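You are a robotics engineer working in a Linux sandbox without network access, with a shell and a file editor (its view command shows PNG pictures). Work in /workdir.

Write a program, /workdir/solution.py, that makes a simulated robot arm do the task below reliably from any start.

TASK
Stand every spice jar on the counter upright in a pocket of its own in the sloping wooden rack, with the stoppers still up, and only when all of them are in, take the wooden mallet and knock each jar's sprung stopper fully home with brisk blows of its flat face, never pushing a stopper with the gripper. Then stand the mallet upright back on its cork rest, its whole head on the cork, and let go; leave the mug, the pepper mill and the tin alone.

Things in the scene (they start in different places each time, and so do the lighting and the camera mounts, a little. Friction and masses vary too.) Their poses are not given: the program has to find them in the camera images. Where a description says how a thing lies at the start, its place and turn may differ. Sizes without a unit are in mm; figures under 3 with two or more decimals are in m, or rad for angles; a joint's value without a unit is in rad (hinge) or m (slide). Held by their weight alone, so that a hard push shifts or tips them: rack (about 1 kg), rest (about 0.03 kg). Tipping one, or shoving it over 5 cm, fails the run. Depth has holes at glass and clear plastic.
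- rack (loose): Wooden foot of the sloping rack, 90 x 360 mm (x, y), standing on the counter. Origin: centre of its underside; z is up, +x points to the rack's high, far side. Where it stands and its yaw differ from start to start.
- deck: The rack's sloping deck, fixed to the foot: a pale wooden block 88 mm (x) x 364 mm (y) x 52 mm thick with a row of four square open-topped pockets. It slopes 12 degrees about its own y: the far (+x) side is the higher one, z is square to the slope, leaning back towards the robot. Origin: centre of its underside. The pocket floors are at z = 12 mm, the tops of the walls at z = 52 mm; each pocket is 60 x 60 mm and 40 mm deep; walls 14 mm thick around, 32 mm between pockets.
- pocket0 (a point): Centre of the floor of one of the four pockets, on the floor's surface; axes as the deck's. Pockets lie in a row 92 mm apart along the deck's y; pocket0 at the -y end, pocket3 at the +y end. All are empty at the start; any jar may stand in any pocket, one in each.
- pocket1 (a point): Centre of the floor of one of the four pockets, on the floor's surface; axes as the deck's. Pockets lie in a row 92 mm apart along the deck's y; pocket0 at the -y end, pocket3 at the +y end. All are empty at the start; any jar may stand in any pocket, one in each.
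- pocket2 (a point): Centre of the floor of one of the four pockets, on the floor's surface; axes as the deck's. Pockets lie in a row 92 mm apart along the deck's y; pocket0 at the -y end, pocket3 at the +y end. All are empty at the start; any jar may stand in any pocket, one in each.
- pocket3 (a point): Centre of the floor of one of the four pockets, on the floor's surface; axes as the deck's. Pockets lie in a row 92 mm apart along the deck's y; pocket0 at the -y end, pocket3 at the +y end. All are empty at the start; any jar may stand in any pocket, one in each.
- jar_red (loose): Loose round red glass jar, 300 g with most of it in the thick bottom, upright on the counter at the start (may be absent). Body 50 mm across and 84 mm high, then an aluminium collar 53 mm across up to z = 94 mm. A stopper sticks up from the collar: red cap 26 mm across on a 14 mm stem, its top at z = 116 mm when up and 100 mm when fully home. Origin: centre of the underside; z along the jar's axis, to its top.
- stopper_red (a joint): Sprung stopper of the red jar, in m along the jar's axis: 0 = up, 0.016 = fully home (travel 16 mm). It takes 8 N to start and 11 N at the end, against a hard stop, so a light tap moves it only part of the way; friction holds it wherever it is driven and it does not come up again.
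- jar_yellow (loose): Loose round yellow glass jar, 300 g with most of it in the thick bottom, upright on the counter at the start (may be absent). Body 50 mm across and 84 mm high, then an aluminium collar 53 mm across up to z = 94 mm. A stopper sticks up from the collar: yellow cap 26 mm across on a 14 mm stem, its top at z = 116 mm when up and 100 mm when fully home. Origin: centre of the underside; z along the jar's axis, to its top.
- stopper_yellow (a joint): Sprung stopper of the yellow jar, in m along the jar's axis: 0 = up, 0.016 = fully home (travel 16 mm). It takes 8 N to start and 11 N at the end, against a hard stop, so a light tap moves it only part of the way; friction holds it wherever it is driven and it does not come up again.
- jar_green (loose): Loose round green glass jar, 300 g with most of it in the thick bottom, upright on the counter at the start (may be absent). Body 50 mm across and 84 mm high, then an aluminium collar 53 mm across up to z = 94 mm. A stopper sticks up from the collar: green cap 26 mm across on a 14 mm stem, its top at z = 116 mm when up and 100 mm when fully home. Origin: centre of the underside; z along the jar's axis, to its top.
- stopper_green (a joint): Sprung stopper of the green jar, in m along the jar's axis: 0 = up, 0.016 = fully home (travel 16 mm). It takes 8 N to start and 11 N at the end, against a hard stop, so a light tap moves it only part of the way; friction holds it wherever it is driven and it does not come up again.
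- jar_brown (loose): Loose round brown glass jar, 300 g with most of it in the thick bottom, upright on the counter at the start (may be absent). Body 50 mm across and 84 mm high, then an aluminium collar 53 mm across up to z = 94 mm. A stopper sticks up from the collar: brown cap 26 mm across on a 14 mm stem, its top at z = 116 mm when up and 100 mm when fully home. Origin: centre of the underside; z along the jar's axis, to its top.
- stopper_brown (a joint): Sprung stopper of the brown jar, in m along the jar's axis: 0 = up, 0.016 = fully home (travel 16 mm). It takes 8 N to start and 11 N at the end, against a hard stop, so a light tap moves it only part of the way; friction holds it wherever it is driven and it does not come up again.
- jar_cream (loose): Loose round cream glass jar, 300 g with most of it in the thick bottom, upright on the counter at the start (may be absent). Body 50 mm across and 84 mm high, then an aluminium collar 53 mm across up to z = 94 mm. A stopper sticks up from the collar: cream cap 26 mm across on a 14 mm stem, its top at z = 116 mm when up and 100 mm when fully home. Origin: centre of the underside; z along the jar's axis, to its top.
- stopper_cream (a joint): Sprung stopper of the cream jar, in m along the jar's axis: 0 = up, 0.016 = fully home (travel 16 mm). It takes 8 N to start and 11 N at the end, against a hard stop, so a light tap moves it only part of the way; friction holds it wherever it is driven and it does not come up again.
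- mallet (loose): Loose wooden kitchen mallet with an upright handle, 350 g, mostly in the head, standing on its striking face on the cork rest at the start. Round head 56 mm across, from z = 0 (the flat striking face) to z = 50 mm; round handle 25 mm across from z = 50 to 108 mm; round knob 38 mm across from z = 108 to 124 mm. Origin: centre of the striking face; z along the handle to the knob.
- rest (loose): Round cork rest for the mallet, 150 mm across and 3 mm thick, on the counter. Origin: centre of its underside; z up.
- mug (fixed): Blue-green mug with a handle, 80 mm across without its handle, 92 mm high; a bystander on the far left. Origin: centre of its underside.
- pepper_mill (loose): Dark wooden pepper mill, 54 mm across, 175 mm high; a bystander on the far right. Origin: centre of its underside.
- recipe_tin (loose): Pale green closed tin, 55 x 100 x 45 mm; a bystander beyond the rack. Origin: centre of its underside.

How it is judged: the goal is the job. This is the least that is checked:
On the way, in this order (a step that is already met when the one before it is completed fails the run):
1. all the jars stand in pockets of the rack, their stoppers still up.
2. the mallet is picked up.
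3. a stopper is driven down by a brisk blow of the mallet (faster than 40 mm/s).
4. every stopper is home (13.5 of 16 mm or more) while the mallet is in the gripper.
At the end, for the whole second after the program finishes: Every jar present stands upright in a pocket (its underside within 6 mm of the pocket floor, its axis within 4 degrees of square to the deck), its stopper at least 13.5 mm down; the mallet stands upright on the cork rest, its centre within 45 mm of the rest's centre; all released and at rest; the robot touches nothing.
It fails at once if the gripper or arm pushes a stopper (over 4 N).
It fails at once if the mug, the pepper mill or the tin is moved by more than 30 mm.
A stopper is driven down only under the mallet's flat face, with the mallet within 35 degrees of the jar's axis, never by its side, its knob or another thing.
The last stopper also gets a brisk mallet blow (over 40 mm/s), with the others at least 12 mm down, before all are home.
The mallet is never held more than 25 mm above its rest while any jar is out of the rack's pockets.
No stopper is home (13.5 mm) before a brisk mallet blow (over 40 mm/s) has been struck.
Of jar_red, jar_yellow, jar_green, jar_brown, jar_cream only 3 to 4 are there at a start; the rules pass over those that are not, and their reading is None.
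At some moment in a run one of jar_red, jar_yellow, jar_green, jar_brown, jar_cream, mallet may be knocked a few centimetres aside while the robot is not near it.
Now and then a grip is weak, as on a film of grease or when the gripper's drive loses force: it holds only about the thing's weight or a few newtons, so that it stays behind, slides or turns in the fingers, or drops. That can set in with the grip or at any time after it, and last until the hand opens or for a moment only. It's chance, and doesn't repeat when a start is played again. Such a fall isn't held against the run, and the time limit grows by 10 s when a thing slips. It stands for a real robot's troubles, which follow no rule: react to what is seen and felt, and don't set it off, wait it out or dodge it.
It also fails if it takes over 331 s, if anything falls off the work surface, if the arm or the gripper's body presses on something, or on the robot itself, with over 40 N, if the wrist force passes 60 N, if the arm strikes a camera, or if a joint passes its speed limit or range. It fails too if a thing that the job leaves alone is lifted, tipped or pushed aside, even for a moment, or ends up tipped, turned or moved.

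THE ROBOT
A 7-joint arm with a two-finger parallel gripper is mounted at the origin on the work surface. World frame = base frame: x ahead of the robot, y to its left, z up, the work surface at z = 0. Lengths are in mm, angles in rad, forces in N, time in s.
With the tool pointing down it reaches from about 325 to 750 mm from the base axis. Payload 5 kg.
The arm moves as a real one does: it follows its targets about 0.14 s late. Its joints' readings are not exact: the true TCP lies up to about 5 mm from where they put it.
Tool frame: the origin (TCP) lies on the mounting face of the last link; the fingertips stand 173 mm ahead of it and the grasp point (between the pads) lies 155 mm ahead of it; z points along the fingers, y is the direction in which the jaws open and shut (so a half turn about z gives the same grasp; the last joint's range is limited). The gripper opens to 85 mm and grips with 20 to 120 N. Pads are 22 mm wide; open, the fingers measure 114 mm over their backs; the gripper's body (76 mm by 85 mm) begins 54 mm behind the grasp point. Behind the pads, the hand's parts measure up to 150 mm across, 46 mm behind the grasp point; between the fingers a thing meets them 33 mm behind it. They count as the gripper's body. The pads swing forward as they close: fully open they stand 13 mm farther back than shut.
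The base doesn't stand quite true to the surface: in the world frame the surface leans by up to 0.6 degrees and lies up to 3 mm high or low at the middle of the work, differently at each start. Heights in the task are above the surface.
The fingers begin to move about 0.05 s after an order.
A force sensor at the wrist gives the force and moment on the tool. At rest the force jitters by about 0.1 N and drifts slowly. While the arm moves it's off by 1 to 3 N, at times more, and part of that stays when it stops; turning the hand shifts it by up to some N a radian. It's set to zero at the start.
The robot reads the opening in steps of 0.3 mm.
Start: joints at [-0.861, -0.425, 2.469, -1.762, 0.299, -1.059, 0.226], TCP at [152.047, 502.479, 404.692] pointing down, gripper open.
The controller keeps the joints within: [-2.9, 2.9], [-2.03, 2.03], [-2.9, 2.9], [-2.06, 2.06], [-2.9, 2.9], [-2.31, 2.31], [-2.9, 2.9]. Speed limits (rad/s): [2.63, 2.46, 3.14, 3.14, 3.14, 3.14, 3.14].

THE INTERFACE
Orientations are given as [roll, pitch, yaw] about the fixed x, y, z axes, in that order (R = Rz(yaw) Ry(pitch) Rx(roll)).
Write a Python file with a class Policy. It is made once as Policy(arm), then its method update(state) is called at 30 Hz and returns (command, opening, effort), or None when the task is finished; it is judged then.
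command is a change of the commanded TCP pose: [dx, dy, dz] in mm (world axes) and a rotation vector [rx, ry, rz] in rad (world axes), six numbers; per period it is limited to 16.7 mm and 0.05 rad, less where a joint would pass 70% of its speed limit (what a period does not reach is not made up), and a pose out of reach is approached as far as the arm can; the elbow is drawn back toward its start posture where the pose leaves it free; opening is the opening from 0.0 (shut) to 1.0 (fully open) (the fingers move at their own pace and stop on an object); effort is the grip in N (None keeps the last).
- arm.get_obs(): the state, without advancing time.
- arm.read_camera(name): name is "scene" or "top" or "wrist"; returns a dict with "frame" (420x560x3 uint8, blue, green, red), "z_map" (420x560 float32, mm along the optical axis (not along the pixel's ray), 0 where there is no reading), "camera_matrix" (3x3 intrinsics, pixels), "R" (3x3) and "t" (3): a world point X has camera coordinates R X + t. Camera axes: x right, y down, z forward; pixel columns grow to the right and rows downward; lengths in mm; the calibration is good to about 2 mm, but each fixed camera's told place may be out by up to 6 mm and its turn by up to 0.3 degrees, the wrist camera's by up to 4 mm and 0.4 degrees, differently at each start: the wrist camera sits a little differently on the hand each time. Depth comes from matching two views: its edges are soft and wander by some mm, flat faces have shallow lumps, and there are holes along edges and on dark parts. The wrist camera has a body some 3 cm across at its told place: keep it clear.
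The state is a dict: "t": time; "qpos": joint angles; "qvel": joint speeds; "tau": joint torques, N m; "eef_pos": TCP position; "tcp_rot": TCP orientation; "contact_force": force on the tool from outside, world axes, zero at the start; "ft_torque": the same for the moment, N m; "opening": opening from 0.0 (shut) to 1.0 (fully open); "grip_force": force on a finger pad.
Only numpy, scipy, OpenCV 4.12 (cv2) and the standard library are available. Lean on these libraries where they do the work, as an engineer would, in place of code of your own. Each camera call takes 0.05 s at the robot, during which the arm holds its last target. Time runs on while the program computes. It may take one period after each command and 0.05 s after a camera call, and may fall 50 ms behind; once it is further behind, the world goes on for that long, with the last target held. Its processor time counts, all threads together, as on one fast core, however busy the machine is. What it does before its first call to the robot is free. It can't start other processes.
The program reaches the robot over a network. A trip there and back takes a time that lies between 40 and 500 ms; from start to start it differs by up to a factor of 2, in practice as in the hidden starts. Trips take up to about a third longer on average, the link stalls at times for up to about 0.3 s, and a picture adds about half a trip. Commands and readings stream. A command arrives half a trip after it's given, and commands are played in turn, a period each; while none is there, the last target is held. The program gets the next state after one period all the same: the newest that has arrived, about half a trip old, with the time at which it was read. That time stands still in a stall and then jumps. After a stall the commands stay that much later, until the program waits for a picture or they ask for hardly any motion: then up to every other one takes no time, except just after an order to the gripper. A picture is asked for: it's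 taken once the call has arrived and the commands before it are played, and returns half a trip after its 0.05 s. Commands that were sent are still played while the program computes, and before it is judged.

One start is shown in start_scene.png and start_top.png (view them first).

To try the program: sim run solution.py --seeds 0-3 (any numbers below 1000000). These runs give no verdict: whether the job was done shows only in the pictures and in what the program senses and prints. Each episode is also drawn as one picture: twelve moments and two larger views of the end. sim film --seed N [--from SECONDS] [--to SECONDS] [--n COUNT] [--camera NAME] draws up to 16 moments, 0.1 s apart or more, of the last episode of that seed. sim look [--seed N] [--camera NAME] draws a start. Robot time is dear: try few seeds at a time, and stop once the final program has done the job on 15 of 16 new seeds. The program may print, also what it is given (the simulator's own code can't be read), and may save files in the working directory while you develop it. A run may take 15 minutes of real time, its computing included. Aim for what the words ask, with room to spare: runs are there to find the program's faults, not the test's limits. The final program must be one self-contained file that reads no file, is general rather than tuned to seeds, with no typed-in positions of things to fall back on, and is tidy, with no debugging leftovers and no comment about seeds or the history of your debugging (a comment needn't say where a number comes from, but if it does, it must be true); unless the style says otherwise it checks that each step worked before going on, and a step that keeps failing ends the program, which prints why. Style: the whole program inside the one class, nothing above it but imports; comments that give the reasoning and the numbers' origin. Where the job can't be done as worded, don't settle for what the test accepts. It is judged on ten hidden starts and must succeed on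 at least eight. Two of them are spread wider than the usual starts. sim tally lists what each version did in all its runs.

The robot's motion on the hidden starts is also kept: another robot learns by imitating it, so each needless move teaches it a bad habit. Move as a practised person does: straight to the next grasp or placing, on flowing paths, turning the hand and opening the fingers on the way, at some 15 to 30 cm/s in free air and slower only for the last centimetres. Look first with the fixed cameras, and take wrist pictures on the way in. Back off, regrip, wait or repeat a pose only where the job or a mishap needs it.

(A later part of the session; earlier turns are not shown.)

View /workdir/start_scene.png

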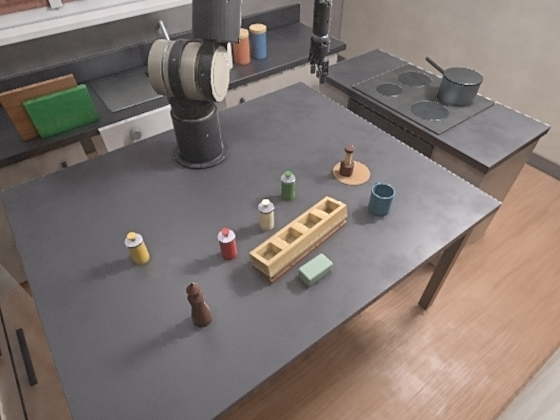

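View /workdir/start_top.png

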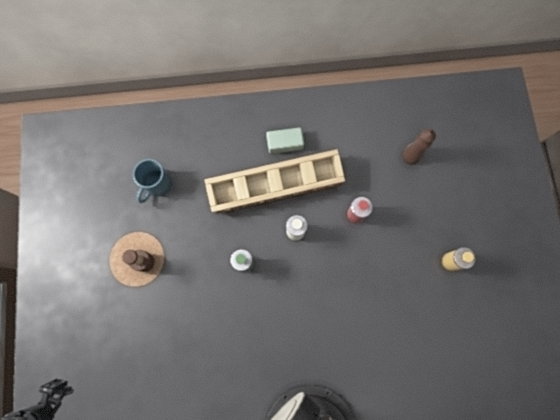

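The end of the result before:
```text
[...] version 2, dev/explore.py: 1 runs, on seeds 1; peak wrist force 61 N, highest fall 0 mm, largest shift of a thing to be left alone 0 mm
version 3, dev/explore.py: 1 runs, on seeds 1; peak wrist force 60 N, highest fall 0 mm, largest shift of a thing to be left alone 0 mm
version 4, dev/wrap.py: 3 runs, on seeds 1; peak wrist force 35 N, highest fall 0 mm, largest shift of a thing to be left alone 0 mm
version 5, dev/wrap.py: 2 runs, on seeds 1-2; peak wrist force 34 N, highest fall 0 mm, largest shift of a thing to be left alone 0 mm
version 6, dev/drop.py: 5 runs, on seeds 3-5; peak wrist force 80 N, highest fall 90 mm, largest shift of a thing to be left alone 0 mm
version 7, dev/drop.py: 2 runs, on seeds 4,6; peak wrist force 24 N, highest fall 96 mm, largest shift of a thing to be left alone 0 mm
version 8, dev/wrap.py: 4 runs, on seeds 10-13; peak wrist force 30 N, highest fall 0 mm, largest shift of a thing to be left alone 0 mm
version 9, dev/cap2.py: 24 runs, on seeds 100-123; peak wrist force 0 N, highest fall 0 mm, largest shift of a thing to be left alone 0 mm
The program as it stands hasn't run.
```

```bash
cd /workdir && sed -n 1200,1213p solution.py; awk 'length>120{print FILENAME": "FNR": "length}' solution.py; time sim run dev/wrap.py --seeds 100-103 > dev/o.txt 2>&1; cat dev/o.txt
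```

```text
        return middles / reach * np.maximum(wanted - reach, 0)

    def _bezier(self, a, b, c, d):
        u = np.linspace(0, 1, self.CURVE_POINTS)[:, None]
        return (1 - u) ** 3 * a + 3 * u * (1 - u) ** 2 * b + 3 * u ** 2 * (1 - u) * c + u ** 3 * d

    @staticmethod
    def _lengths(path):
        return np.r_[0, np.cumsum(np.linalg.norm(np.diff(path, axis=0), axis=1))]

    @staticmethod
    def _ease(share, span):
        u = np.clip((share - span[0]) / (span[1] - span[0]), 0, 1)
        return u * u * (3 - 2 * u)
solution.py: 347: 123
solution.py: 532: 127
solution.py: 593: 122
solution.py: 615: 121
solution.py: 801: 122
solution.py: 828: 130
solution.py: 847: 129
solution.py: 901: 127
solution.py: 949: 124
solution.py: 977: 122
solution.py: 992: 126
solution.py: 1051: 125
seed 100: ran (45.17 s, 0.24 s of it while the program computed)
  peaks (forces smoothed over 0.04 s; joint_speed as a share of its limit): {'wrist_N': 35.35, 'joint_speed': 0.26}
  printed:
    /workdir/data/r220874_28512.pkl
    0.0 rack True [651.6  64.7  72.9] [-6.9 -0.9  4.7] -11.0
    3.1 locate jar True [532.1 261.6  -0.6] [-0.   4.2 -0.6] [ 0.8  0.4 57.3]
    6.3 held [-1.3 -0.  91. ] [-1.4  0.3 91.6] 0.2 
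    6.3 rack True [650.8  71.9  75.4] [-0.8  7.3  2.5] -10.65
    9.8 locate jar True [522.3  49.5   0. ] [-3.1  6.7  0. ] [ 0.7  0.2 57.3]
    12.8 held [-1.  0. 91.] [-10.8   0.6  95.4] 5.4 
    12.8 rack True [650.6  71.5  75.4] [-0.3 -0.5 -0.1] -10.62
    13.6 held [-10.8   0.6  95.4] [-10.1   0.5  95.4] 0.3 
    13.6 rack True [650.6  71.7  75.3] [ 0.   0.2 -0.1] -10.66
    18.5 locate jar True [ 458.2 -322.4    0.4] [-1.9 10.6  0.4] [ 0.8 -0.2 57.3]
    22.5 held [-0.1 -0.  91. ] [-0.8  0.1 92. ] 0.9 
    22.5 rack True [650.5  71.2  75.2] [-0.1 -0.5 -0.1] -10.83
    26.8 locate mallet True [414.4 316.    4. ] [32.8 21.3  4. ] [ 0.7  0.1 57.3]
    30.8 racked 3 True 0.03 [-5.8  1.3  1.2] 0.1 held [ 11.8   0.9 113.4] [ -5.5  -0.2 -57. ]
    33.4 racked 3 True 16.36 [-4.5  0.3  1.1] 1.2 held [ 11.4   0.9 113.3] [ -5.2  -0.3 -57.1]
    33.4 racked 1 True 0.09 [-0.2  0.5  1.2] 0.6 held [ 11.4   0.9 113.3] [ -5.2  -0.3 -57.1]
    36.5 racked 1 True 16.47 [ 0.  -0.9  0.9] 0.9 held [ 11.2   1.1 113.4] [ -5.2  -0.4 -57.1]
    36.5 racked 0 True 0.18 [-1.3 -1.7  1. ] 0.3 held [ 11.2   1.1 113.4] [ -5.2  -0.4 -57.1]
    39.2 racked 0 True 15.89 [-0.1 -2.   0.9] 0.5 held [ 11.1   0.9 113.4] [ -5.1  -0.3 -57.1]
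    43.7 locate mallet True [372.5 307.    4.5] [-1.2  0.2  0.2] [ 1.1  0.5 57.3]
    Done: 3 jars racked, their stoppers home, the mallet on its rest.
seed 101: ran (53.53 s, 0.26 s of it while the program computed)
  peaks (forces smoothed over 0.04 s; joint_speed as a share of its limit): {'wrist_N': 22.07, 'joint_speed': 0.35}
  printed:
    /workdir/data/r220874_28514.pkl
    0.0 rack True [540.2  83.1  73.9] [-2.1  2.7  5.7] 2.46
    2.8 locate jar True [393.6 260.5  -3. ] [-5.8 -3.7 -3. ] [-0.1  0.7 57.3]
    6.1 held [11.2 -0.  90.3] [10.6 -0.3 90.9] 0.3 
    6.1 rack True [539.2  80.6  75.9] [-1.1 -2.5  2. ] 2.44
    9.8 locate jar True [444.9 -41.1  -1.1] [ 1.6 -0.3 -1.1] [-0.1  0.4 57.3]
    13.1 held [22.1 -0.  88.3] [21.5  0.  89.3] 0.2 
    13.1 rack True [538.4  80.8  75.8] [-0.7  0.1 -0. ] 2.45
    16.9 locate jar True [ 486.7 -226.8   -0.5] [-3.1 -1.  -0.5] [-0.1  0.5 57.3]
    20.4 held [11.7 -0.  90.2] [10.  -0.6 91.4] 0.8 
    20.4 rack True [537.8  80.7  75.7] [-0.7 -0.1 -0.2] 2.32
    22.0 plan (91.0, 53.0) 35 [-0.1 -0.6 -0.8] [ 0.2  0.8 -0.6] 0
    25.4 locate jar True [ 489.7 -441.1    0.6] [-2.9 -3.   0.6] [-0.6  0.5 57.3]
    29.2 held [51.7  0.  74.9] [51.8 -0.7 76.1] 0.5 
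    29.2 rack True [538.   80.8  75.8] [0.2 0.1 0.1] 2.46
    33.5 locate mallet True [530.7 344.4   0.8] [ 2.5 -7.8  0.8] [-0.6  1.6 57.3]
    37.3 racked 3 True 0.26 [-4.8  0.3  0.6] 1.0 held [ 11.6  -0.8 113.4] [ -5.3   0.4 -57.1]
    39.8 racked 3 True 16.27 [-5.1  0.5  0.8] 0.8 held [ 11.9  -0.7 113.4] [ -5.4   0.4 -57. ]
    39.8 racked 2 True 0.47 [-5.8 -1.2  1. ] 0.9 held [ 11.9  -0.7 113.4] [ -5.4   0.4 -57. ]
    42.3 racked 2 True 16.39 [-6.  -1.3  0.9] 0.7 held [ 11.6  -0.6 113.4] [ -5.2   0.4 -57.1]
    42.3 racked 1 True 0.15 [-6.5 -4.2  0.9] 0.8 held [ 11.6  -0.6 113.4] [ -5.2   0.4 -57.1]
    44.7 racked 1 True 16.09 [-7.3 -5.   0.6] 0.5 held [ 11.5  -0.8 113.4] [ -5.2   0.5 -57.1]
    44.7 racked 0 True 0.54 [-7.7  0.4  1.1] 1.1 held [ 11.5  -0.8 113.4] [ -5.2   0.5 -57.1]
    47.3 racked 0 True 16.6 [-6.2 -1.3  0.7] 0.7 held [ 11.7  -0.6 113.4] [ -5.3   0.3 -57.1]
    52.1 locate mallet True [543.9 363.9   0.5] [-0.8 -1.3 -0. ] [ 0.1  1.  57.3]
    Done: 4 jars racked, their stoppers home, the mallet on its rest.
seed 102: ran (44.47 s, 0.16 s of it while the program computed)
  peaks (forces smoothed over 0.04 s; joint_speed as a share of its limit): {'wrist_N': 16.98, 'joint_speed': 0.26}
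  printed:
    /workdir/data/r220874_28518.pkl
    0.0 rack True [651.6 -27.4  73.1] [-5.5  3.7  3.8] -5.44
    3.5 locate jar True [560.9 129.8  -5.1] [-2.6 -4.8 -5.1] [ 0.5 -0.  57.3]
    6.7 held [-0.9  0.  91. ] [-1.2  0.1 92.1] 0.2 
    6.7 rack True [649.2 -35.8  71.6] [-2.4 -8.4 -1.5] -4.58
    10.4 locate jar True [ 504.4 -150.1   -6.6] [ -2.3 -10.7  -6.6] [ 0.2  0.1 57.3]
    13.6 held [-0.4 -0.  91. ] [-1.2 -0.3 91.9] 0.7 
    13.6 rack True [647.9 -36.2  70.8] [-1.2 -0.5 -0.8] -4.67
    15.3 plan (91.0, 53.0) 35 [-0.  -0.6 -0.8] [ 0.1  0.8 -0.6] 0
    18.3 locate jar True [ 561.7 -420.4   -9.3] [18.4 17.  -9.3] [-0.  -0.5 57.3]
    21.9 held [52.8 -0.  74.1] [51.9  0.  76. ] 0.5 
    21.9 rack True [646.5 -35.5  70.4] [-1.4  0.7 -0.5] -4.79
    26.1 locate mallet True [548.4 265.1  -1.3] [ 0.5 -1.1  0.8] [ 0.2  0.5 57.3]
    30.1 racked 3 True 0.46 [-2.6 -1.5  0.7] 0.9 held [ -2.    0.4 113.5] [  1.4  -0.  -57.3]
    32.6 racked 3 True 16.29 [-0.8 -0.3  0.3] 0.9 held [ -2.5   0.4 113.4] [  1.6   0.  -57.3]
    32.6 racked 1 True 0.04 [-1.3 -2.5  1.5] 0.6 held [ -2.5   0.4 113.4] [  1.6   0.  -57.3]
    35.6 racked 1 True 16.18 [-2.9 -1.   0.7] 0.4 held [ -2.7   0.4 113.5] [  1.8   0.  -57.3]
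    35.6 racked 0 True 0.55 [-4.7  1.5  2.1] 2.1 held [ -2.7   0.4 113.5] [  1.8   0.  -57.3]
    38.2 racked 0 True 15.23 [-1.3  0.1  1.6] 0.4 held [ -2.3   0.3 113.5] [  1.5   0.  -57.3]
    43.0 locate mallet True [556.8 284.2  -1.2] [-0.5  0.4  0.1] [ 0.4  0.3 57.3]
    Done: 3 jars racked, their stoppers home, the mallet on its rest.
seed 103: ran (54.13 s, 0.27 s of it while the program computed)
  peaks (forces smoothed over 0.04 s; joint_speed as a share of its limit): {'wrist_N': 25.78, 'joint_speed': 0.25}
  printed:
    /workdir/data/r220874_28517.pkl
    0.0 rack True [666.2  73.5  71.9] [-4.6  1.4  5.2] 7.82
    3.1 locate jar True [422.7  90.5  -2.9] [ -1.6 -15.2  -2.9] [ 0.1  0.9 57.3]
    6.4 held [21.6  0.  88.4] [20.5 -1.  89.7] 0.8 
    6.4 rack True [664.6  59.9  74.1] [ -1.6 -13.6   2.2] 8.13
    10.4 locate jar True [ 580.7 -164.4   -3.5] [ -3.8 -13.8  -3.5] [-0.   0.4 57.3]
    13.7 held [-0.  0. 91.] [-1.  -0.4 91.9] 0.9 
    13.7 rack True [664.3  59.2  73.4] [-0.3 -0.7 -0.7] 8.06
    17.2 locate jar True [ 457.9 -148.1   -3.1] [ -3.8 -14.3  -3.1] [ 0.3  0.4 57.3]
    21.2 held [10.6  0.  90.4] [ 1.2 -0.9 94. ] 5.7 
    21.2 rack True [664.8  58.9  73.8] [ 0.5 -0.3  0.5] 7.98
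    22.0 held [ 1.2 -0.9 94. ] [-10.3  -1.3  95.6] 6.6 
    22.0 rack True [664.8  58.7  73.8] [-0.  -0.2 -0. ] 8.26
    23.7 plan (91.0, 53.0) 28 [-0.1 -0.5 -0.9] [ 0.1  0.9 -0.5] 0
    26.9 locate jar True [ 539.6 -464.    -3.5] [ -4.1 -11.8  -3.5] [-0.1  0.1 57.3]
    31.1 held [42.6 -0.  80.4] [42.8  0.2 81.3] 0.4 
    31.1 rack True [665.7  57.8  74.1] [ 0.9 -1.   0.3] 7.94
    35.1 locate mallet True [473.9 241.3  -0.1] [-0.4 -2.7  0.3] [ 0.5  0.8 57.3]
    38.4 racked 3 True 0.16 [-6.7 -5.1  0.5] 0.6 held [ -2.2   0.4 113.7] [  1.4  -0.1 -57.3]
    41.0 racked 3 True 16.56 [-7.4 -5.2  0.5] 0.9 held [ -2.2   0.4 113.7] [  1.4  -0.2 -57.3]
    41.0 racked 2 True 0.56 [-10.   -4.1   0.9] 1.5 held [ -2.2   0.4 113.7] [  1.4  -0.2 -57.3]
    43.4 racked 2 True 16.66 [-8.6 -3.9  0.4] 0.6 held [ -2.5   0.4 113.7] [  1.5  -0.1 -57.3]
    43.4 racked 1 True 0.39 [-8.2  0.6  0.7] 2.3 held [ -2.5   0.4 113.7] [  1.5  -0.1 -57.3]
    45.9 racked 1 True 16.28 [-4.4  0.  -0.1] 0.9 held [ -2.8   0.3 113.6] [  1.7  -0.1 -57.3]
    45.9 racked 0 True 0.2 [-7.8  1.5  0.3] 1.5 held [ -2.8   0.3 113.6] [  1.7  -0.1 -57.3]
    48.5 racked 0 True 16.24 [-6.2  0.8 -0. ] 1.0 held [ -2.4   0.3 113.7] [  1.5  -0.1 -57.3]
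    52.7 locate mallet True [452.3 237.7  -0. ] [-0.5 -0.3  0.2] [ 0.5  0.7 57.3]
    Done: 4 jars racked, their stoppers home, the mallet on its rest.
seed 100 drawn, picture: /workdir/pics/film_50_100.png
seed 101 drawn, picture: /workdir/pics/film_50_101.png
seed 102 drawn, picture: /workdir/pics/film_50_102.png
seed 103 drawn, picture: /workdir/pics/film_50_103.png
4 run

real	1m46.444s
user	0m0.056s
sys	0m0.008s
```

```bash
cd /workdir/dev && python3 ev.py 28512 28514 28518 28517; python3 blows.py 28512 28514 28518 28517
```

View /workdir/pics/film_50_103.png

```text
28512
  6.3 rack_jar/put_in_pocket/pu dF 1.3 lat err 2.1
  13.6 rack_jar/put_in_pocket/pu dF 1.3 lat err 2.0
  22.5 rack_jar/put_in_pocket/pu dF 1.6 lat err 2.4
  41.5 use_mallet/put_on_counter dF 1.0 lat err 1.4
28514
  6.1 rack_jar/put_in_pocket/pu dF 3.1 lat err 2.0
  13.1 rack_jar/put_in_pocket/pu dF 3.7 lat err 1.7
  20.4 rack_jar/put_in_pocket/pu dF 4.3 lat err 2.1
  29.2 rack_jar/put_in_pocket/pu dF 2.7 lat err 1.4
  50.0 use_mallet/put_on_counter dF 1.7 lat err 0.5
28518
  6.7 rack_jar/put_in_pocket/pu dF 2.3 lat err 1.3
  13.6 rack_jar/put_in_pocket/pu dF 3.6 lat err 1.4
  21.9 rack_jar/put_in_pocket/pu dF 4.5 lat err 0.6
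  40.7 use_mallet/put_on_counter dF 1.5 lat err 0.7
28517
  6.4 rack_jar/put_in_pocket/pu dF 4.5 lat err 1.9
  13.7 rack_jar/put_in_pocket/pu dF 1.2 lat err 2.5
  22.0 rack_jar/put_in_pocket/pu dF 3.5 lat err 2.6
  31.1 rack_jar/put_in_pocket/pu dF 3.1 lat err 1.9
  50.6 use_mallet/put_on_counter dF 1.5 lat err 1.3
30.8 v [147. 132. 113.  90.  68.  47.  29.  10.   1.  -2.  -1.   1.  -0.] F [ 6.  8.  9.  9. 10. 10. 20. 30. 28. 22. 21. 22. 23. 23. 22. 21.] q4 -1.28
33.4 v [128. 113.  96.  78.  58.  42.  28.  16.   6.   1.   1.   2.   2.] F [ 8.  8.  8.  9.  9. 10. 10. 24. 29. 31. 32. 34. 36. 38. 39. 38.] q4 -1.59
36.5 v [121. 103.  83.  64.  48.  33.  22.  15.  10.   6.   4.   2.   2.] F [ 7.  8.  9.  9.  9. 10. 10. 10. 10. 11. 10. 11. 11. 10. 10. 11.] q4 -1.66
37.3 v [110.  95.  80.  67.  54.  42.  32.  24.  17.  12.   8.   5.   3.] F [ 8.  8.  9. 10.  9. 10. 10. 10. 10. 11. 10. 13. 16. 18. 18. 14.] q4 -1.87
39.8 v [101.  87.  73.  60.  48.  37.  29.  22.  16.  12.   7.   4.   3.] F [ 8.  9.  9.  9. 10. 10. 10. 11. 11. 11. 11. 11. 11. 11. 12. 12.] q4 -2.00
42.3 v [101.  87.  75.  64.  54.  44.  35.  27.  20.  15.   9.   5.   2.] F [ 7.  8.  8.  9.  9.  9.  9. 10. 10. 10. 16. 21. 24. 25. 25. 25.] q4 -2.04
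44.7 v [101.  88.  75.  64.  55.  44.  35.  27.  20.  14.   9.   6.   3.] F [ 8.  8.  9.  9. 10. 10. 11. 11. 10. 11. 11. 11. 15. 16. 17. 16.] q4 -2.02
30.1 v [117. 101.  84.  68.  52.  38.  26.  17.  11.   6.   4.   1.  -1.] F [ 8.  8.  9.  9.  9. 10. 10. 10. 10. 12. 14. 14. 13. 13. 13. 10.] q4 -1.69
32.6 v [114.  97.  81.  65.  51.  38.  23.  13.   8.   6.   2.   2.   1.] F [ 8.  8. 10. 10. 10. 10. 10. 11. 11. 14. 17. 19. 20. 21. 21. 20.] q4 -1.78
35.6 v [131. 110.  93.  73.  53.  38.  26.  16.  10.   6.   5.   2.   3.] F [ 7.  8.  9.  9. 10. 10. 10. 10. 10. 10. 11. 11. 11. 11. 11. 11.] q4 -1.72
38.4 v [121. 104.  86.  68.  52.  39.  28.  20.  12.   6.   2.  -1.  -0.] F [ 8.  8.  9.  9.  9. 10. 10. 11. 23. 28. 29. 29. 27. 23. 19. 17.] q4 -1.68
41.0 v [130. 113.  93.  75.  57.  43.  32.  -0.  18.   9.   6.   4.   3.] F [ 6.  7.  8.  8.  9. 10. 10. 10. 10. 10. 11. 11. 10. 11. 10. 12.] q4 -1.72
43.4 v [127. 108.  85.  67.  51.  37.  27.  19.  14.  10.   7.   4.   3.] F [ 8.  8.  9.  9.  9. 10. 10. 10. 10. 10. 11. 11. 11. 10. 10.  6.] q4 -1.68
45.9 v [124. 104.  82.  64.  48.  35.  26.  18.  14.  10.   7.   5.   2.] F [ 9. 10. 10. 10. 11. 11. 11. 12. 12. 12. 12. 16. 18. 19. 19. 19.] q4 -1.60
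```

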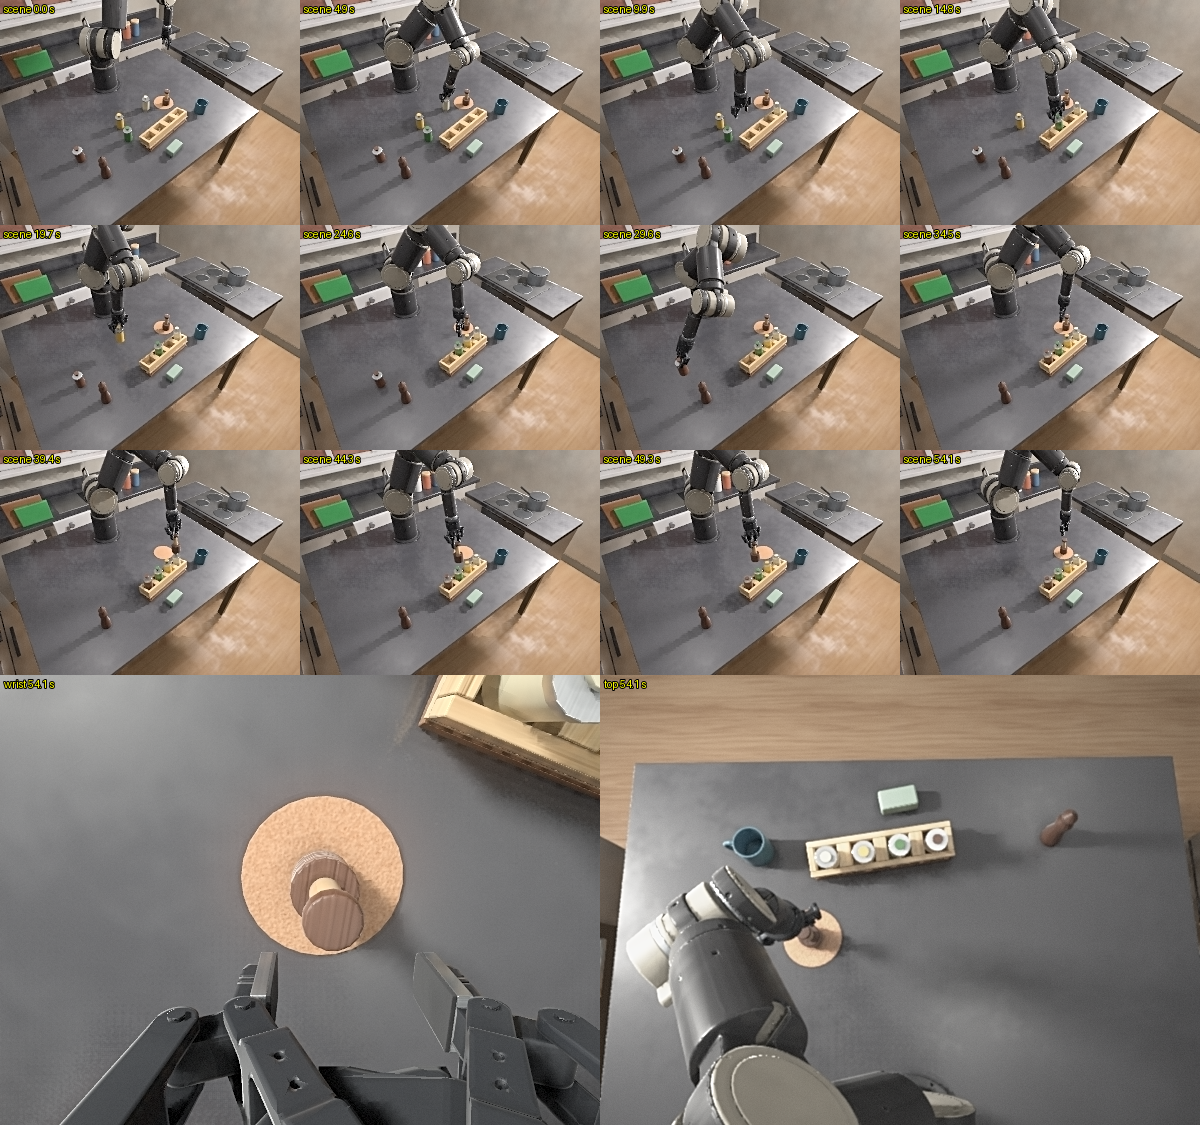

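View /workdir/pics/a.png

```bash
cd /workdir/dev && cat ev.py ed.py; cat > yaw.py <<'E'
import sys,glob,pickle,numpy as np
for pid in sys.argv[1:]:
    f=open(glob.glob('../data/r*_%s.pkl'%pid)[0],'rb');print(pid);last=None
    while True:
        try:r=pickle.load(f)
        except EOFError:break
        if r[0]=='st':
            w,st,pos,rot=r[1:5];last=(w,st['t'],pos,rot)
        elif last and r[1]=='wrist':
            w,t,pos,rot=last
            print('  %.1f %-40s'%(t,w[:40]),pos.round(),'yaw %.0f'%np.degrees(np.arctan2(-rot[0,1],rot[1,1]) if rot[1,1]>0 else np.arctan2(rot[0,1],-rot[1,1])),'tilt %.0f'%np.degrees(np.arccos(-rot[2,2])), np.round(r[3]['qpos'],2))
E
python3 yaw.py 28512 28514 28518 28517
```

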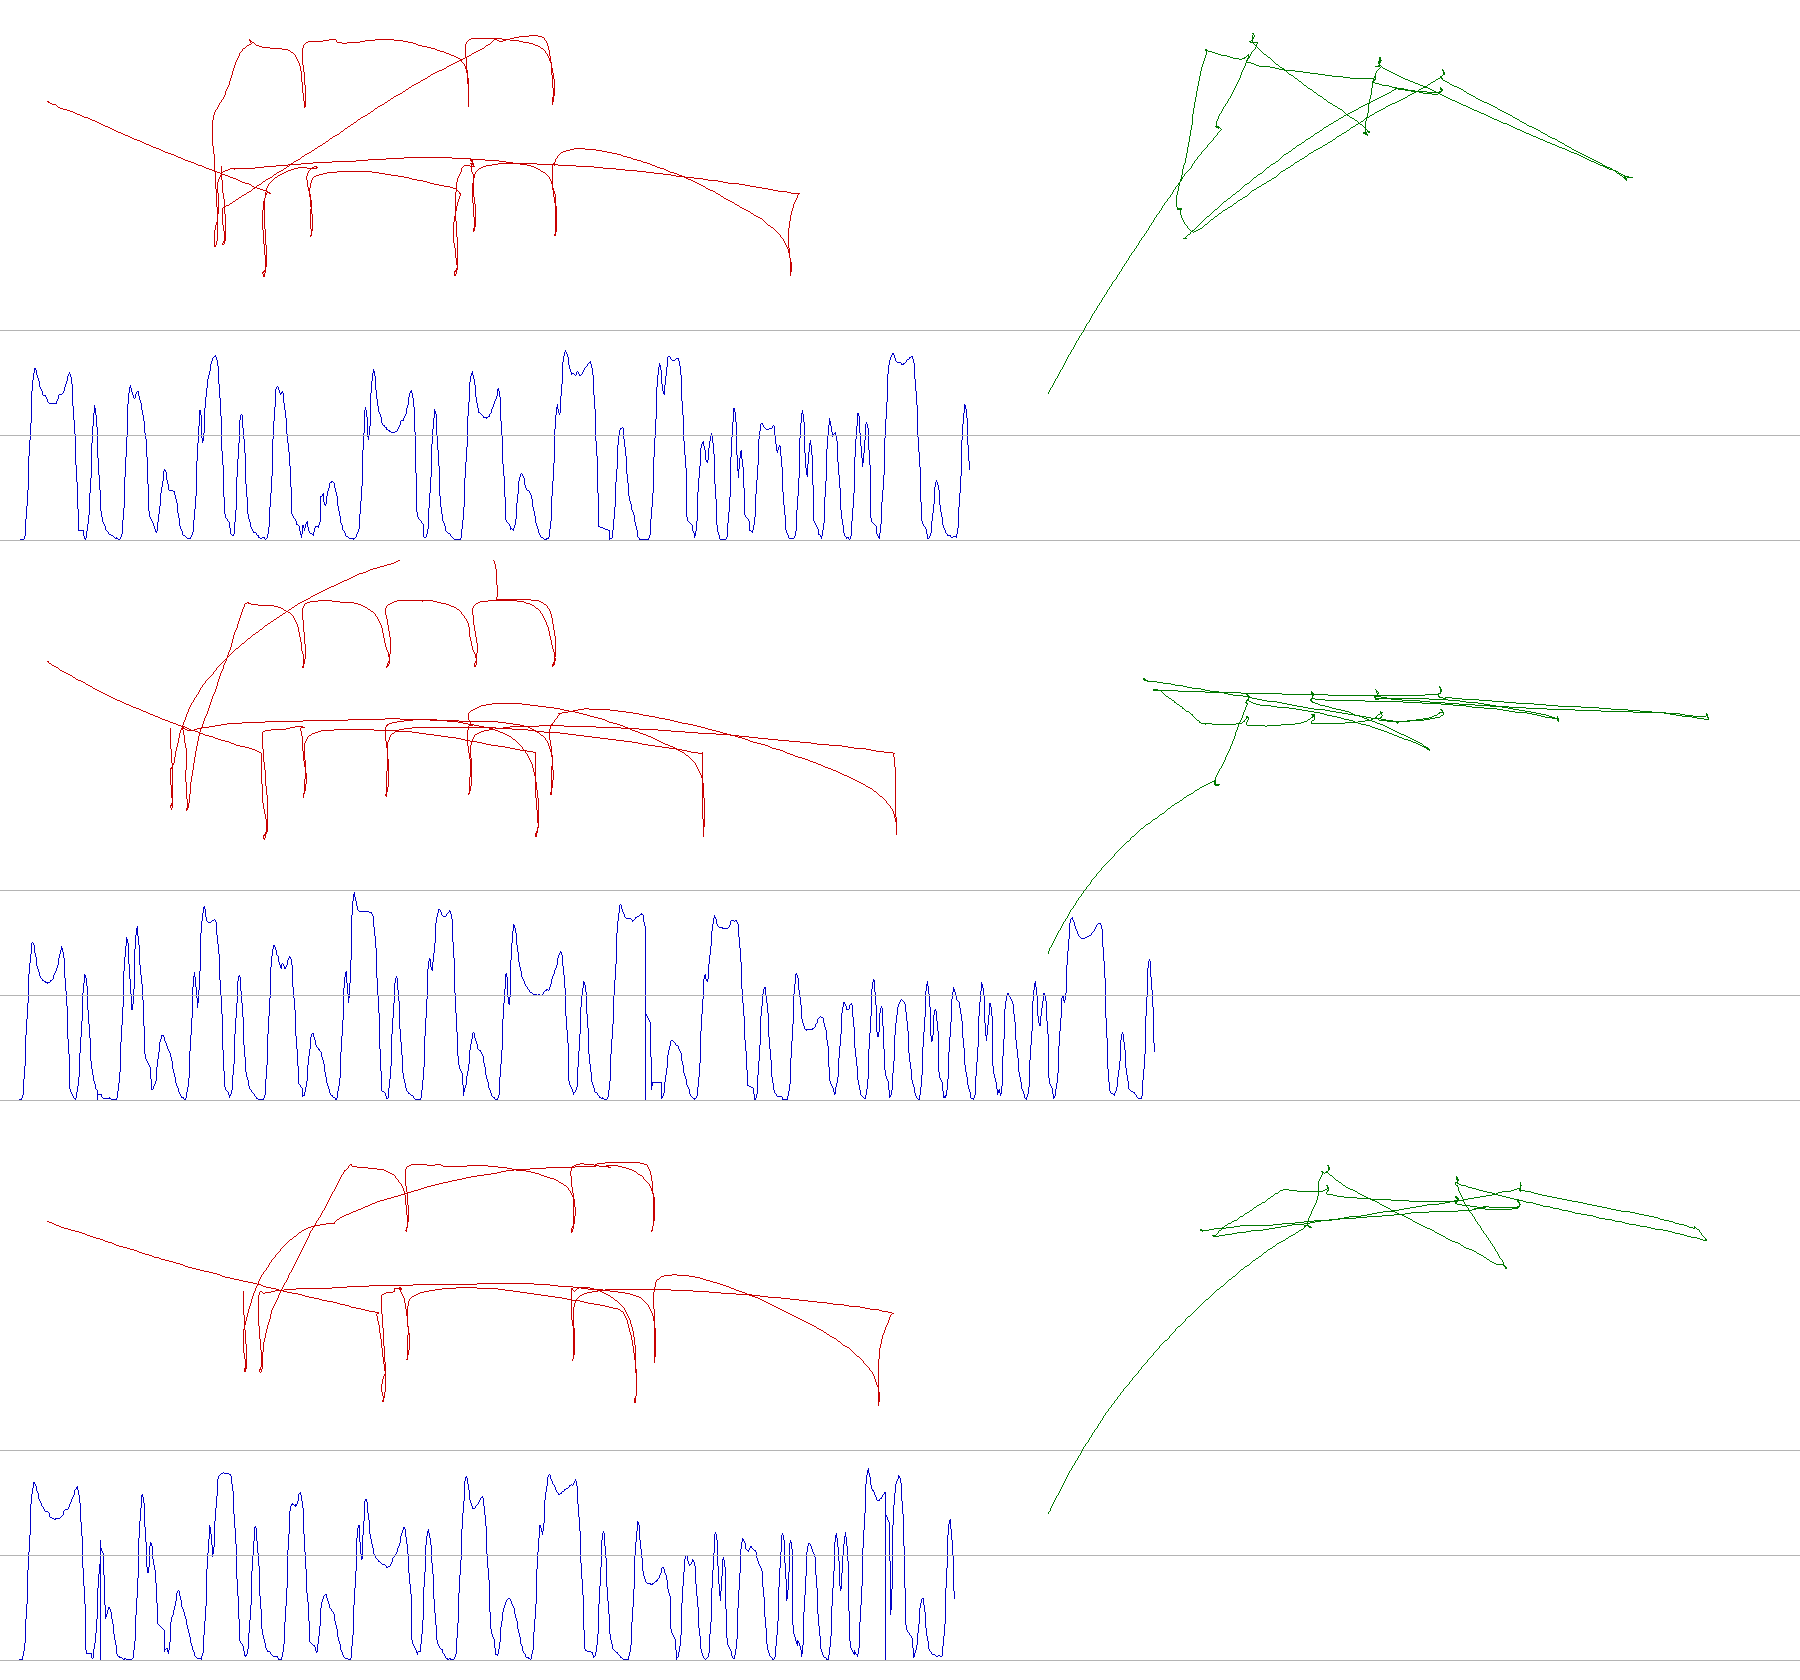

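```text
import sys,glob,itertools
from tr import *
ims=[]
for f in sys.argv[1:]:
    L,P=load(glob.glob('../data/r*'+f+'*.pkl')[-1]);print(f)
    X=np.array([pose(l[1])[0] for l in L]);T=np.array([l[1]['t'] for l in L]);F=np.array([l[1]['contact_force'] for l in L]);i=0
    for tag,g in itertools.groupby(l[0] for l in L):
        n=len(list(g));j=min(i+n+6,len(L)-1)
        if tag.endswith('put_down/follow'):print('  %.1f'%T[i],tag[:25],'dF %.1f'%np.linalg.norm(F[i:j]-F[i],axis=1).max(),'lat err %.1f'%max(np.linalg.norm(np.cross(x-L[i+n-1][2],[-.208*('pocket' in tag),0,.98])) for x in X[i:j] if x[2]-L[i+n-1][2][2]<(42 if 'pocket' in tag else 5)))
        i+=n
    im=np.full((560,1800,3),255,'u1');v=np.linalg.norm(X[3:]-X[:-3],axis=1)/np.maximum(T[3:]-T[:-3],1e-3)
    cv2.polylines(im,[np.c_[T[1:-2]*22+10,540-v*.7].astype('i4')],False,(200,0,0),1)
    for s in(0,150,300):cv2.line(im,(0,int(540-s*.7)),(1800,int(540-s*.7)),(180,180,180))
    cv2.polylines(im,[np.c_[500-X[:,1]*.9,310-(X[:,2]-60)*1.1].astype('i4')],False,(0,0,200),1)
    cv2.polylines(im,[np.c_[1400-X[:,1]*.7,500-X[:,0]*.7].astype('i4')],False,(0,120,0),1);ims.append(im)
cv2.imwrite('../pics/a.png',np.vstack(ims[:3]))
s=open('/workdir/solution.py').read()
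def rep(a,b):
    global s
    assert s.count(a)==1,(s.count(a),a)
    s=s.replace(a,b)
def between(a,b,new):
    global s
    i=s.index(a);j=s.index(b,i);s=s[:i]+new+s[j:]
def save():open('/workdir/solution.py','w').write(s)
28512
  3.1 rack_jar/approach/travel/follow          [532. 257. 166.] yaw 4 tilt 0 [-1.84 -0.76  2.48 -1.58  0.53 -0.99  0.41]
  6.3 rack_jar/put_in_pocket/put_down/travel/f [654. 205. 189.] yaw -11 tilt 13 [-1.95 -0.81  2.46 -1.5   0.39 -0.86  0.66]
  9.8 rack_jar/approach/travel/follow          [525.  43. 166.] yaw -11 tilt 0 [-2.16 -0.56  2.61 -1.82  0.36 -0.85  0.46]
  12.8 rack_jar/put_in_pocket/put_down/travel/f [619.  32. 192.] yaw -11 tilt 12 [-2.13 -0.6   2.52 -1.78  0.31 -0.71  0.47]
  13.6 rack_jar/put_in_pocket/put_down/travel/f [619.  32. 197.] yaw -11 tilt 18 [-2.05 -0.57  2.46 -1.87  0.29 -0.6   0.49]
  18.5 rack_jar/approach/travel/follow          [ 460. -333.  166.] yaw 79 tilt 0 [-2.81 -0.78  2.35 -1.67  0.64 -0.98  1.06]
  22.5 rack_jar/put_in_pocket/put_down/travel/f [601. -59. 192.] yaw -40 tilt 12 [-2.25 -0.59  2.45 -1.81  0.4  -0.72  0.75]
  26.7 approach/travel/follow                   [382. 295. 188.] yaw -11 tilt 7 [-1.63 -0.48  2.59 -1.86  0.44 -0.97  0.93]
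  30.8 use_mallet/strike_all/look_beside/travel [643. 277. 304.] yaw -11 tilt 5 [-2.05 -0.8   2.57 -1.    0.33 -1.38  0.82]
  33.4 use_mallet/strike_all/look_beside/travel [618. 182. 305.] yaw -11 tilt 6 [-2.04 -0.62  2.54 -1.3   0.27 -1.25  0.72]
  36.5 use_mallet/strike_all/look_beside/travel [588.  -0. 307.] yaw -11 tilt 6 [-2.17 -0.44  2.48 -1.57  0.23 -1.14  0.47]
  39.1 use_mallet/strike_all/look_beside/travel [588.   6. 306.] yaw -11 tilt 6 [-2.16 -0.44  2.45 -1.59  0.24 -1.13  0.44]
  41.4 use_mallet/put_on_counter/put_down/trave [373. 308. 152.] yaw 9 tilt 6 [-1.61 -0.54  2.66 -1.88  0.41 -0.88  0.66]
  43.6 use_mallet/mallet_seen_on_cork/travel/fo [373. 307. 194.] yaw 9 tilt 6 [-1.56 -0.48  2.6  -1.85  0.4  -0.97  0.67]
28514
  2.7 rack_jar/approach/travel/follow          [399. 264. 166.] yaw 2 tilt 7 [-1.6  -0.63  2.41 -1.85  0.61 -0.98  0.47]
  6.1 rack_jar/put_in_pocket/put_down/travel/f [510. 220. 190.] yaw 2 tilt 5 [-1.67 -0.59  2.37 -1.84  0.47 -0.85  0.46]
  9.7 rack_jar/approach/travel/follow          [443. -41. 166.] yaw 2 tilt 14 [-2.31 -0.59  2.6  -1.82  0.41 -1.08  0.04]
  13.1 rack_jar/put_in_pocket/put_down/travel/f [512. 126. 192.] yaw -27 tilt 7 [-1.98 -0.55  2.42 -1.82  0.58 -0.92  0.63]
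  16.9 rack_jar/approach/travel/follow          [ 490. -226.  166.] yaw -28 tilt 7 [-2.77 -0.69  2.61 -1.62  0.43 -1.07  0.18]
  20.4 rack_jar/put_in_pocket/put_down/travel/f [515.  35. 192.] yaw -27 tilt 7 [-2.01 -0.42  2.42 -1.98  0.43 -0.76  0.64]
  25.4 rack_jar/approach/travel/follow          [ 493. -438.  166.] yaw 77 tilt 35 [-2.78 -0.81  2.65 -1.8  -0.36 -0.77 -1.08]
  29.2 rack_jar/put_in_pocket/put_down/travel/f [518. -57. 193.] yaw 62 tilt 31 [-1.97 -0.8   2.36 -1.82  0.13 -1.04 -0.64]
  33.5 approach/travel/follow                   [528. 352. 188.] yaw 77 tilt 7 [-1.85 -0.85  2.65 -1.24  0.33 -1.25 -0.55]
  37.3 use_mallet/strike_all/look_beside/travel [480. 280. 303.] yaw 2 tilt 7 [-1.4  -0.54  2.09 -1.68  0.43 -1.12  0.54]
  39.7 use_mallet/strike_all/look_beside/travel [478. 181. 304.] yaw 2 tilt 7 [-1.32 -0.33  1.97 -1.88  0.26 -1.05  0.53]
  42.2 use_mallet/strike_all/look_beside/travel [481.  87. 305.] yaw 2 tilt 7 [-1.31 -0.25  1.78 -1.96  0.21 -1.04  0.35]
  44.7 use_mallet/strike_all/look_beside/travel [484.  -8. 305.] yaw 2 tilt 7 [-1.49 -0.27  1.72 -1.97  0.26 -1.03  0.09]
  47.2 use_mallet/strike_all/look_beside/travel [482.   5. 305.] yaw 2 tilt 7 [-1.53 -0.35  1.73 -1.95  0.35 -1.04  0.02]
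  50.0 use_mallet/put_on_counter/put_down/trave [544. 365. 149.] yaw 42 tilt 5 [-1.9  -0.96  2.62 -1.15  0.44 -1.24 -0.01]
  52.1 use_mallet/mallet_seen_on_cork/travel/fo [543. 365. 190.] yaw 42 tilt 6 [-1.91 -0.92  2.64 -1.09  0.4  -1.33  0.03]
28518
  3.5 rack_jar/approach/travel/follow          [564. 135. 166.] yaw -5 tilt nan [-2.04 -0.73  2.48 -1.63  0.52 -0.97  0.36]
  6.7 rack_jar/put_in_pocket/put_down/travel/f [640. 112. 190.] yaw -5 tilt 13 [-2.04 -0.68  2.5  -1.67  0.37 -0.77  0.44]
  10.4 rack_jar/approach/travel/follow          [ 507. -139.  166.] yaw -5 tilt nan [-2.51 -0.54  2.63 -1.84  0.35 -0.85  0.03]
  13.6 rack_jar/put_in_pocket/put_down/travel/f [621. -80. 188.] yaw -5 tilt 12 [-2.39 -0.6   2.56 -1.75  0.38 -0.71  0.09]
  18.3 rack_jar/approach/travel/follow          [ 543. -437.  166.] yaw 85 tilt 35 [-2.77 -0.86  2.61 -1.72 -0.33 -0.72 -1.23]
  21.8 rack_jar/put_in_pocket/put_down/travel/f [ 612. -172.  187.] yaw 55 tilt 31 [-2.4  -1.01  2.44 -1.35  0.13 -1.22 -0.75]
  26.1 approach/travel/follow                   [548. 266. 186.] yaw 70 tilt nan [-1.95 -0.7   2.66 -1.49  0.35 -1.04 -0.6 ]
  30.0 use_mallet/strike_all/look_beside/travel [615. 166. 301.] yaw -5 tilt 12 [-1.81 -0.64  2.19 -1.53  0.46 -1.04  0.4 ]
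  32.6 use_mallet/strike_all/look_beside/travel [603.  65. 301.] yaw -5 tilt 13 [-1.9  -0.45  2.27 -1.7   0.28 -0.95  0.4 ]
  35.6 use_mallet/strike_all/look_beside/travel [ 590. -119.  300.] yaw -5 tilt 13 [-2.27 -0.37  2.38 -1.73  0.24 -0.93  0.13]
  38.2 use_mallet/strike_all/look_beside/travel [ 587. -107.  300.] yaw -5 tilt 13 [-2.25 -0.34  2.37 -1.74  0.23 -0.92  0.13]
  40.7 use_mallet/put_on_counter/put_down/trave [556. 284. 146.] yaw 35 tilt 1 [-1.97 -0.74  2.71 -1.48  0.34 -0.97  0.04]
  43.0 use_mallet/mallet_seen_on_cork/travel/fo [556. 283. 188.] yaw 35 tilt 1 [-1.95 -0.72  2.67 -1.45  0.36 -1.03  0.03]
28517
  3.1 rack_jar/approach/travel/follow          [424. 106. 166.] yaw 8 tilt 14 [-1.95 -0.63  2.47 -1.84  0.55 -1.09  0.12]
  6.4 rack_jar/put_in_pocket/put_down/travel/f [623. 207. 188.] yaw 8 tilt 2 [-2.13 -0.87  2.57 -1.23  0.47 -1.2   0.28]
  10.3 rack_jar/approach/travel/follow          [ 584. -151.  166.] yaw 8 tilt 0 [-2.64 -0.71  2.67 -1.53  0.36 -0.99 -0.21]
  13.6 rack_jar/put_in_pocket/put_down/travel/f [647.  11. 191.] yaw 8 tilt 12 [-2.31 -0.64  2.59 -1.64  0.39 -0.77 -0.  ]
  17.1 rack_jar/approach/travel/follow          [ 462. -134.  166.] yaw 8 tilt 7 [-2.47 -0.55  2.6  -1.86  0.35 -0.95 -0.19]
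  21.2 rack_jar/put_in_pocket/put_down/travel/f [633. 102. 190.] yaw 37 tilt 7 [-2.19 -0.69  2.64 -1.52  0.26 -0.93 -0.24]
  22.0 rack_jar/put_in_pocket/put_down/travel/f [634. 101. 193.] yaw 37 tilt 12 [-2.15 -0.63  2.62 -1.65  0.28 -0.78 -0.26]
  26.9 rack_jar/approach/travel/follow          [ 544. -452.  166.] yaw 83 tilt 28 [-2.86 -0.88  2.58 -1.56 -0.09 -0.8  -1.48]
  31.1 rack_jar/put_in_pocket/put_down/travel/f [660. -81. 191.] yaw 68 tilt 24 [-2.28 -0.97  2.41 -1.37  0.21 -1.1  -0.9 ]
  35.1 approach/travel/follow                   [474. 244. 188.] yaw 38 tilt 0 [-1.69 -0.61  2.41 -1.78  0.49 -0.94 -0.15]
  38.4 use_mallet/strike_all/look_beside/travel [590. 250. 303.] yaw 8 tilt 13 [-1.69 -0.6   2.24 -1.55  0.4  -1.02  0.36]
  41.0 use_mallet/strike_all/look_beside/travel [597. 145. 302.] yaw 8 tilt 13 [-1.82 -0.44  2.32 -1.68  0.27 -0.95  0.32]
  43.4 use_mallet/strike_all/look_beside/travel [606.  54. 302.] yaw 8 tilt 13 [-1.99 -0.39  2.38 -1.7   0.24 -0.94  0.2 ]
  45.9 use_mallet/strike_all/look_beside/travel [620. -32. 303.] yaw 8 tilt 14 [-2.21 -0.41  2.44 -1.64  0.27 -0.96  0.04]
  48.5 use_mallet/strike_all/look_beside/travel [620. -23. 302.] yaw 8 tilt 14 [-2.21 -0.41  2.44 -1.64  0.27 -0.95  0.02]
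  50.5 use_mallet/put_on_counter/put_down/trave [452. 237. 148.] yaw 28 tilt 2 [-1.72 -0.53  2.61 -1.95  0.37 -0.74  0.19]
  52.7 use_mallet/mallet_seen_on_cork/travel/fo [452. 238. 189.] yaw 28 tilt 1 [-1.66 -0.47  2.53 -1.92  0.35 -0.84  0.2 ]
/workdir/dev/yaw.py:11: RuntimeWarning: invalid value encountered in arccos
  print('  %.1f %-40s'%(t,w[:40]),pos.round(),'yaw %.0f'%np.degrees(np.arctan2(-rot[0,1],rot[1,1]) if rot[1,1]>0 else np.arctan2(rot[0,1],-rot[1,1])),'tilt %.0f'%np.degrees(np.arccos(-rot[2,2])), np.round(r[3]['qpos'],2))
```

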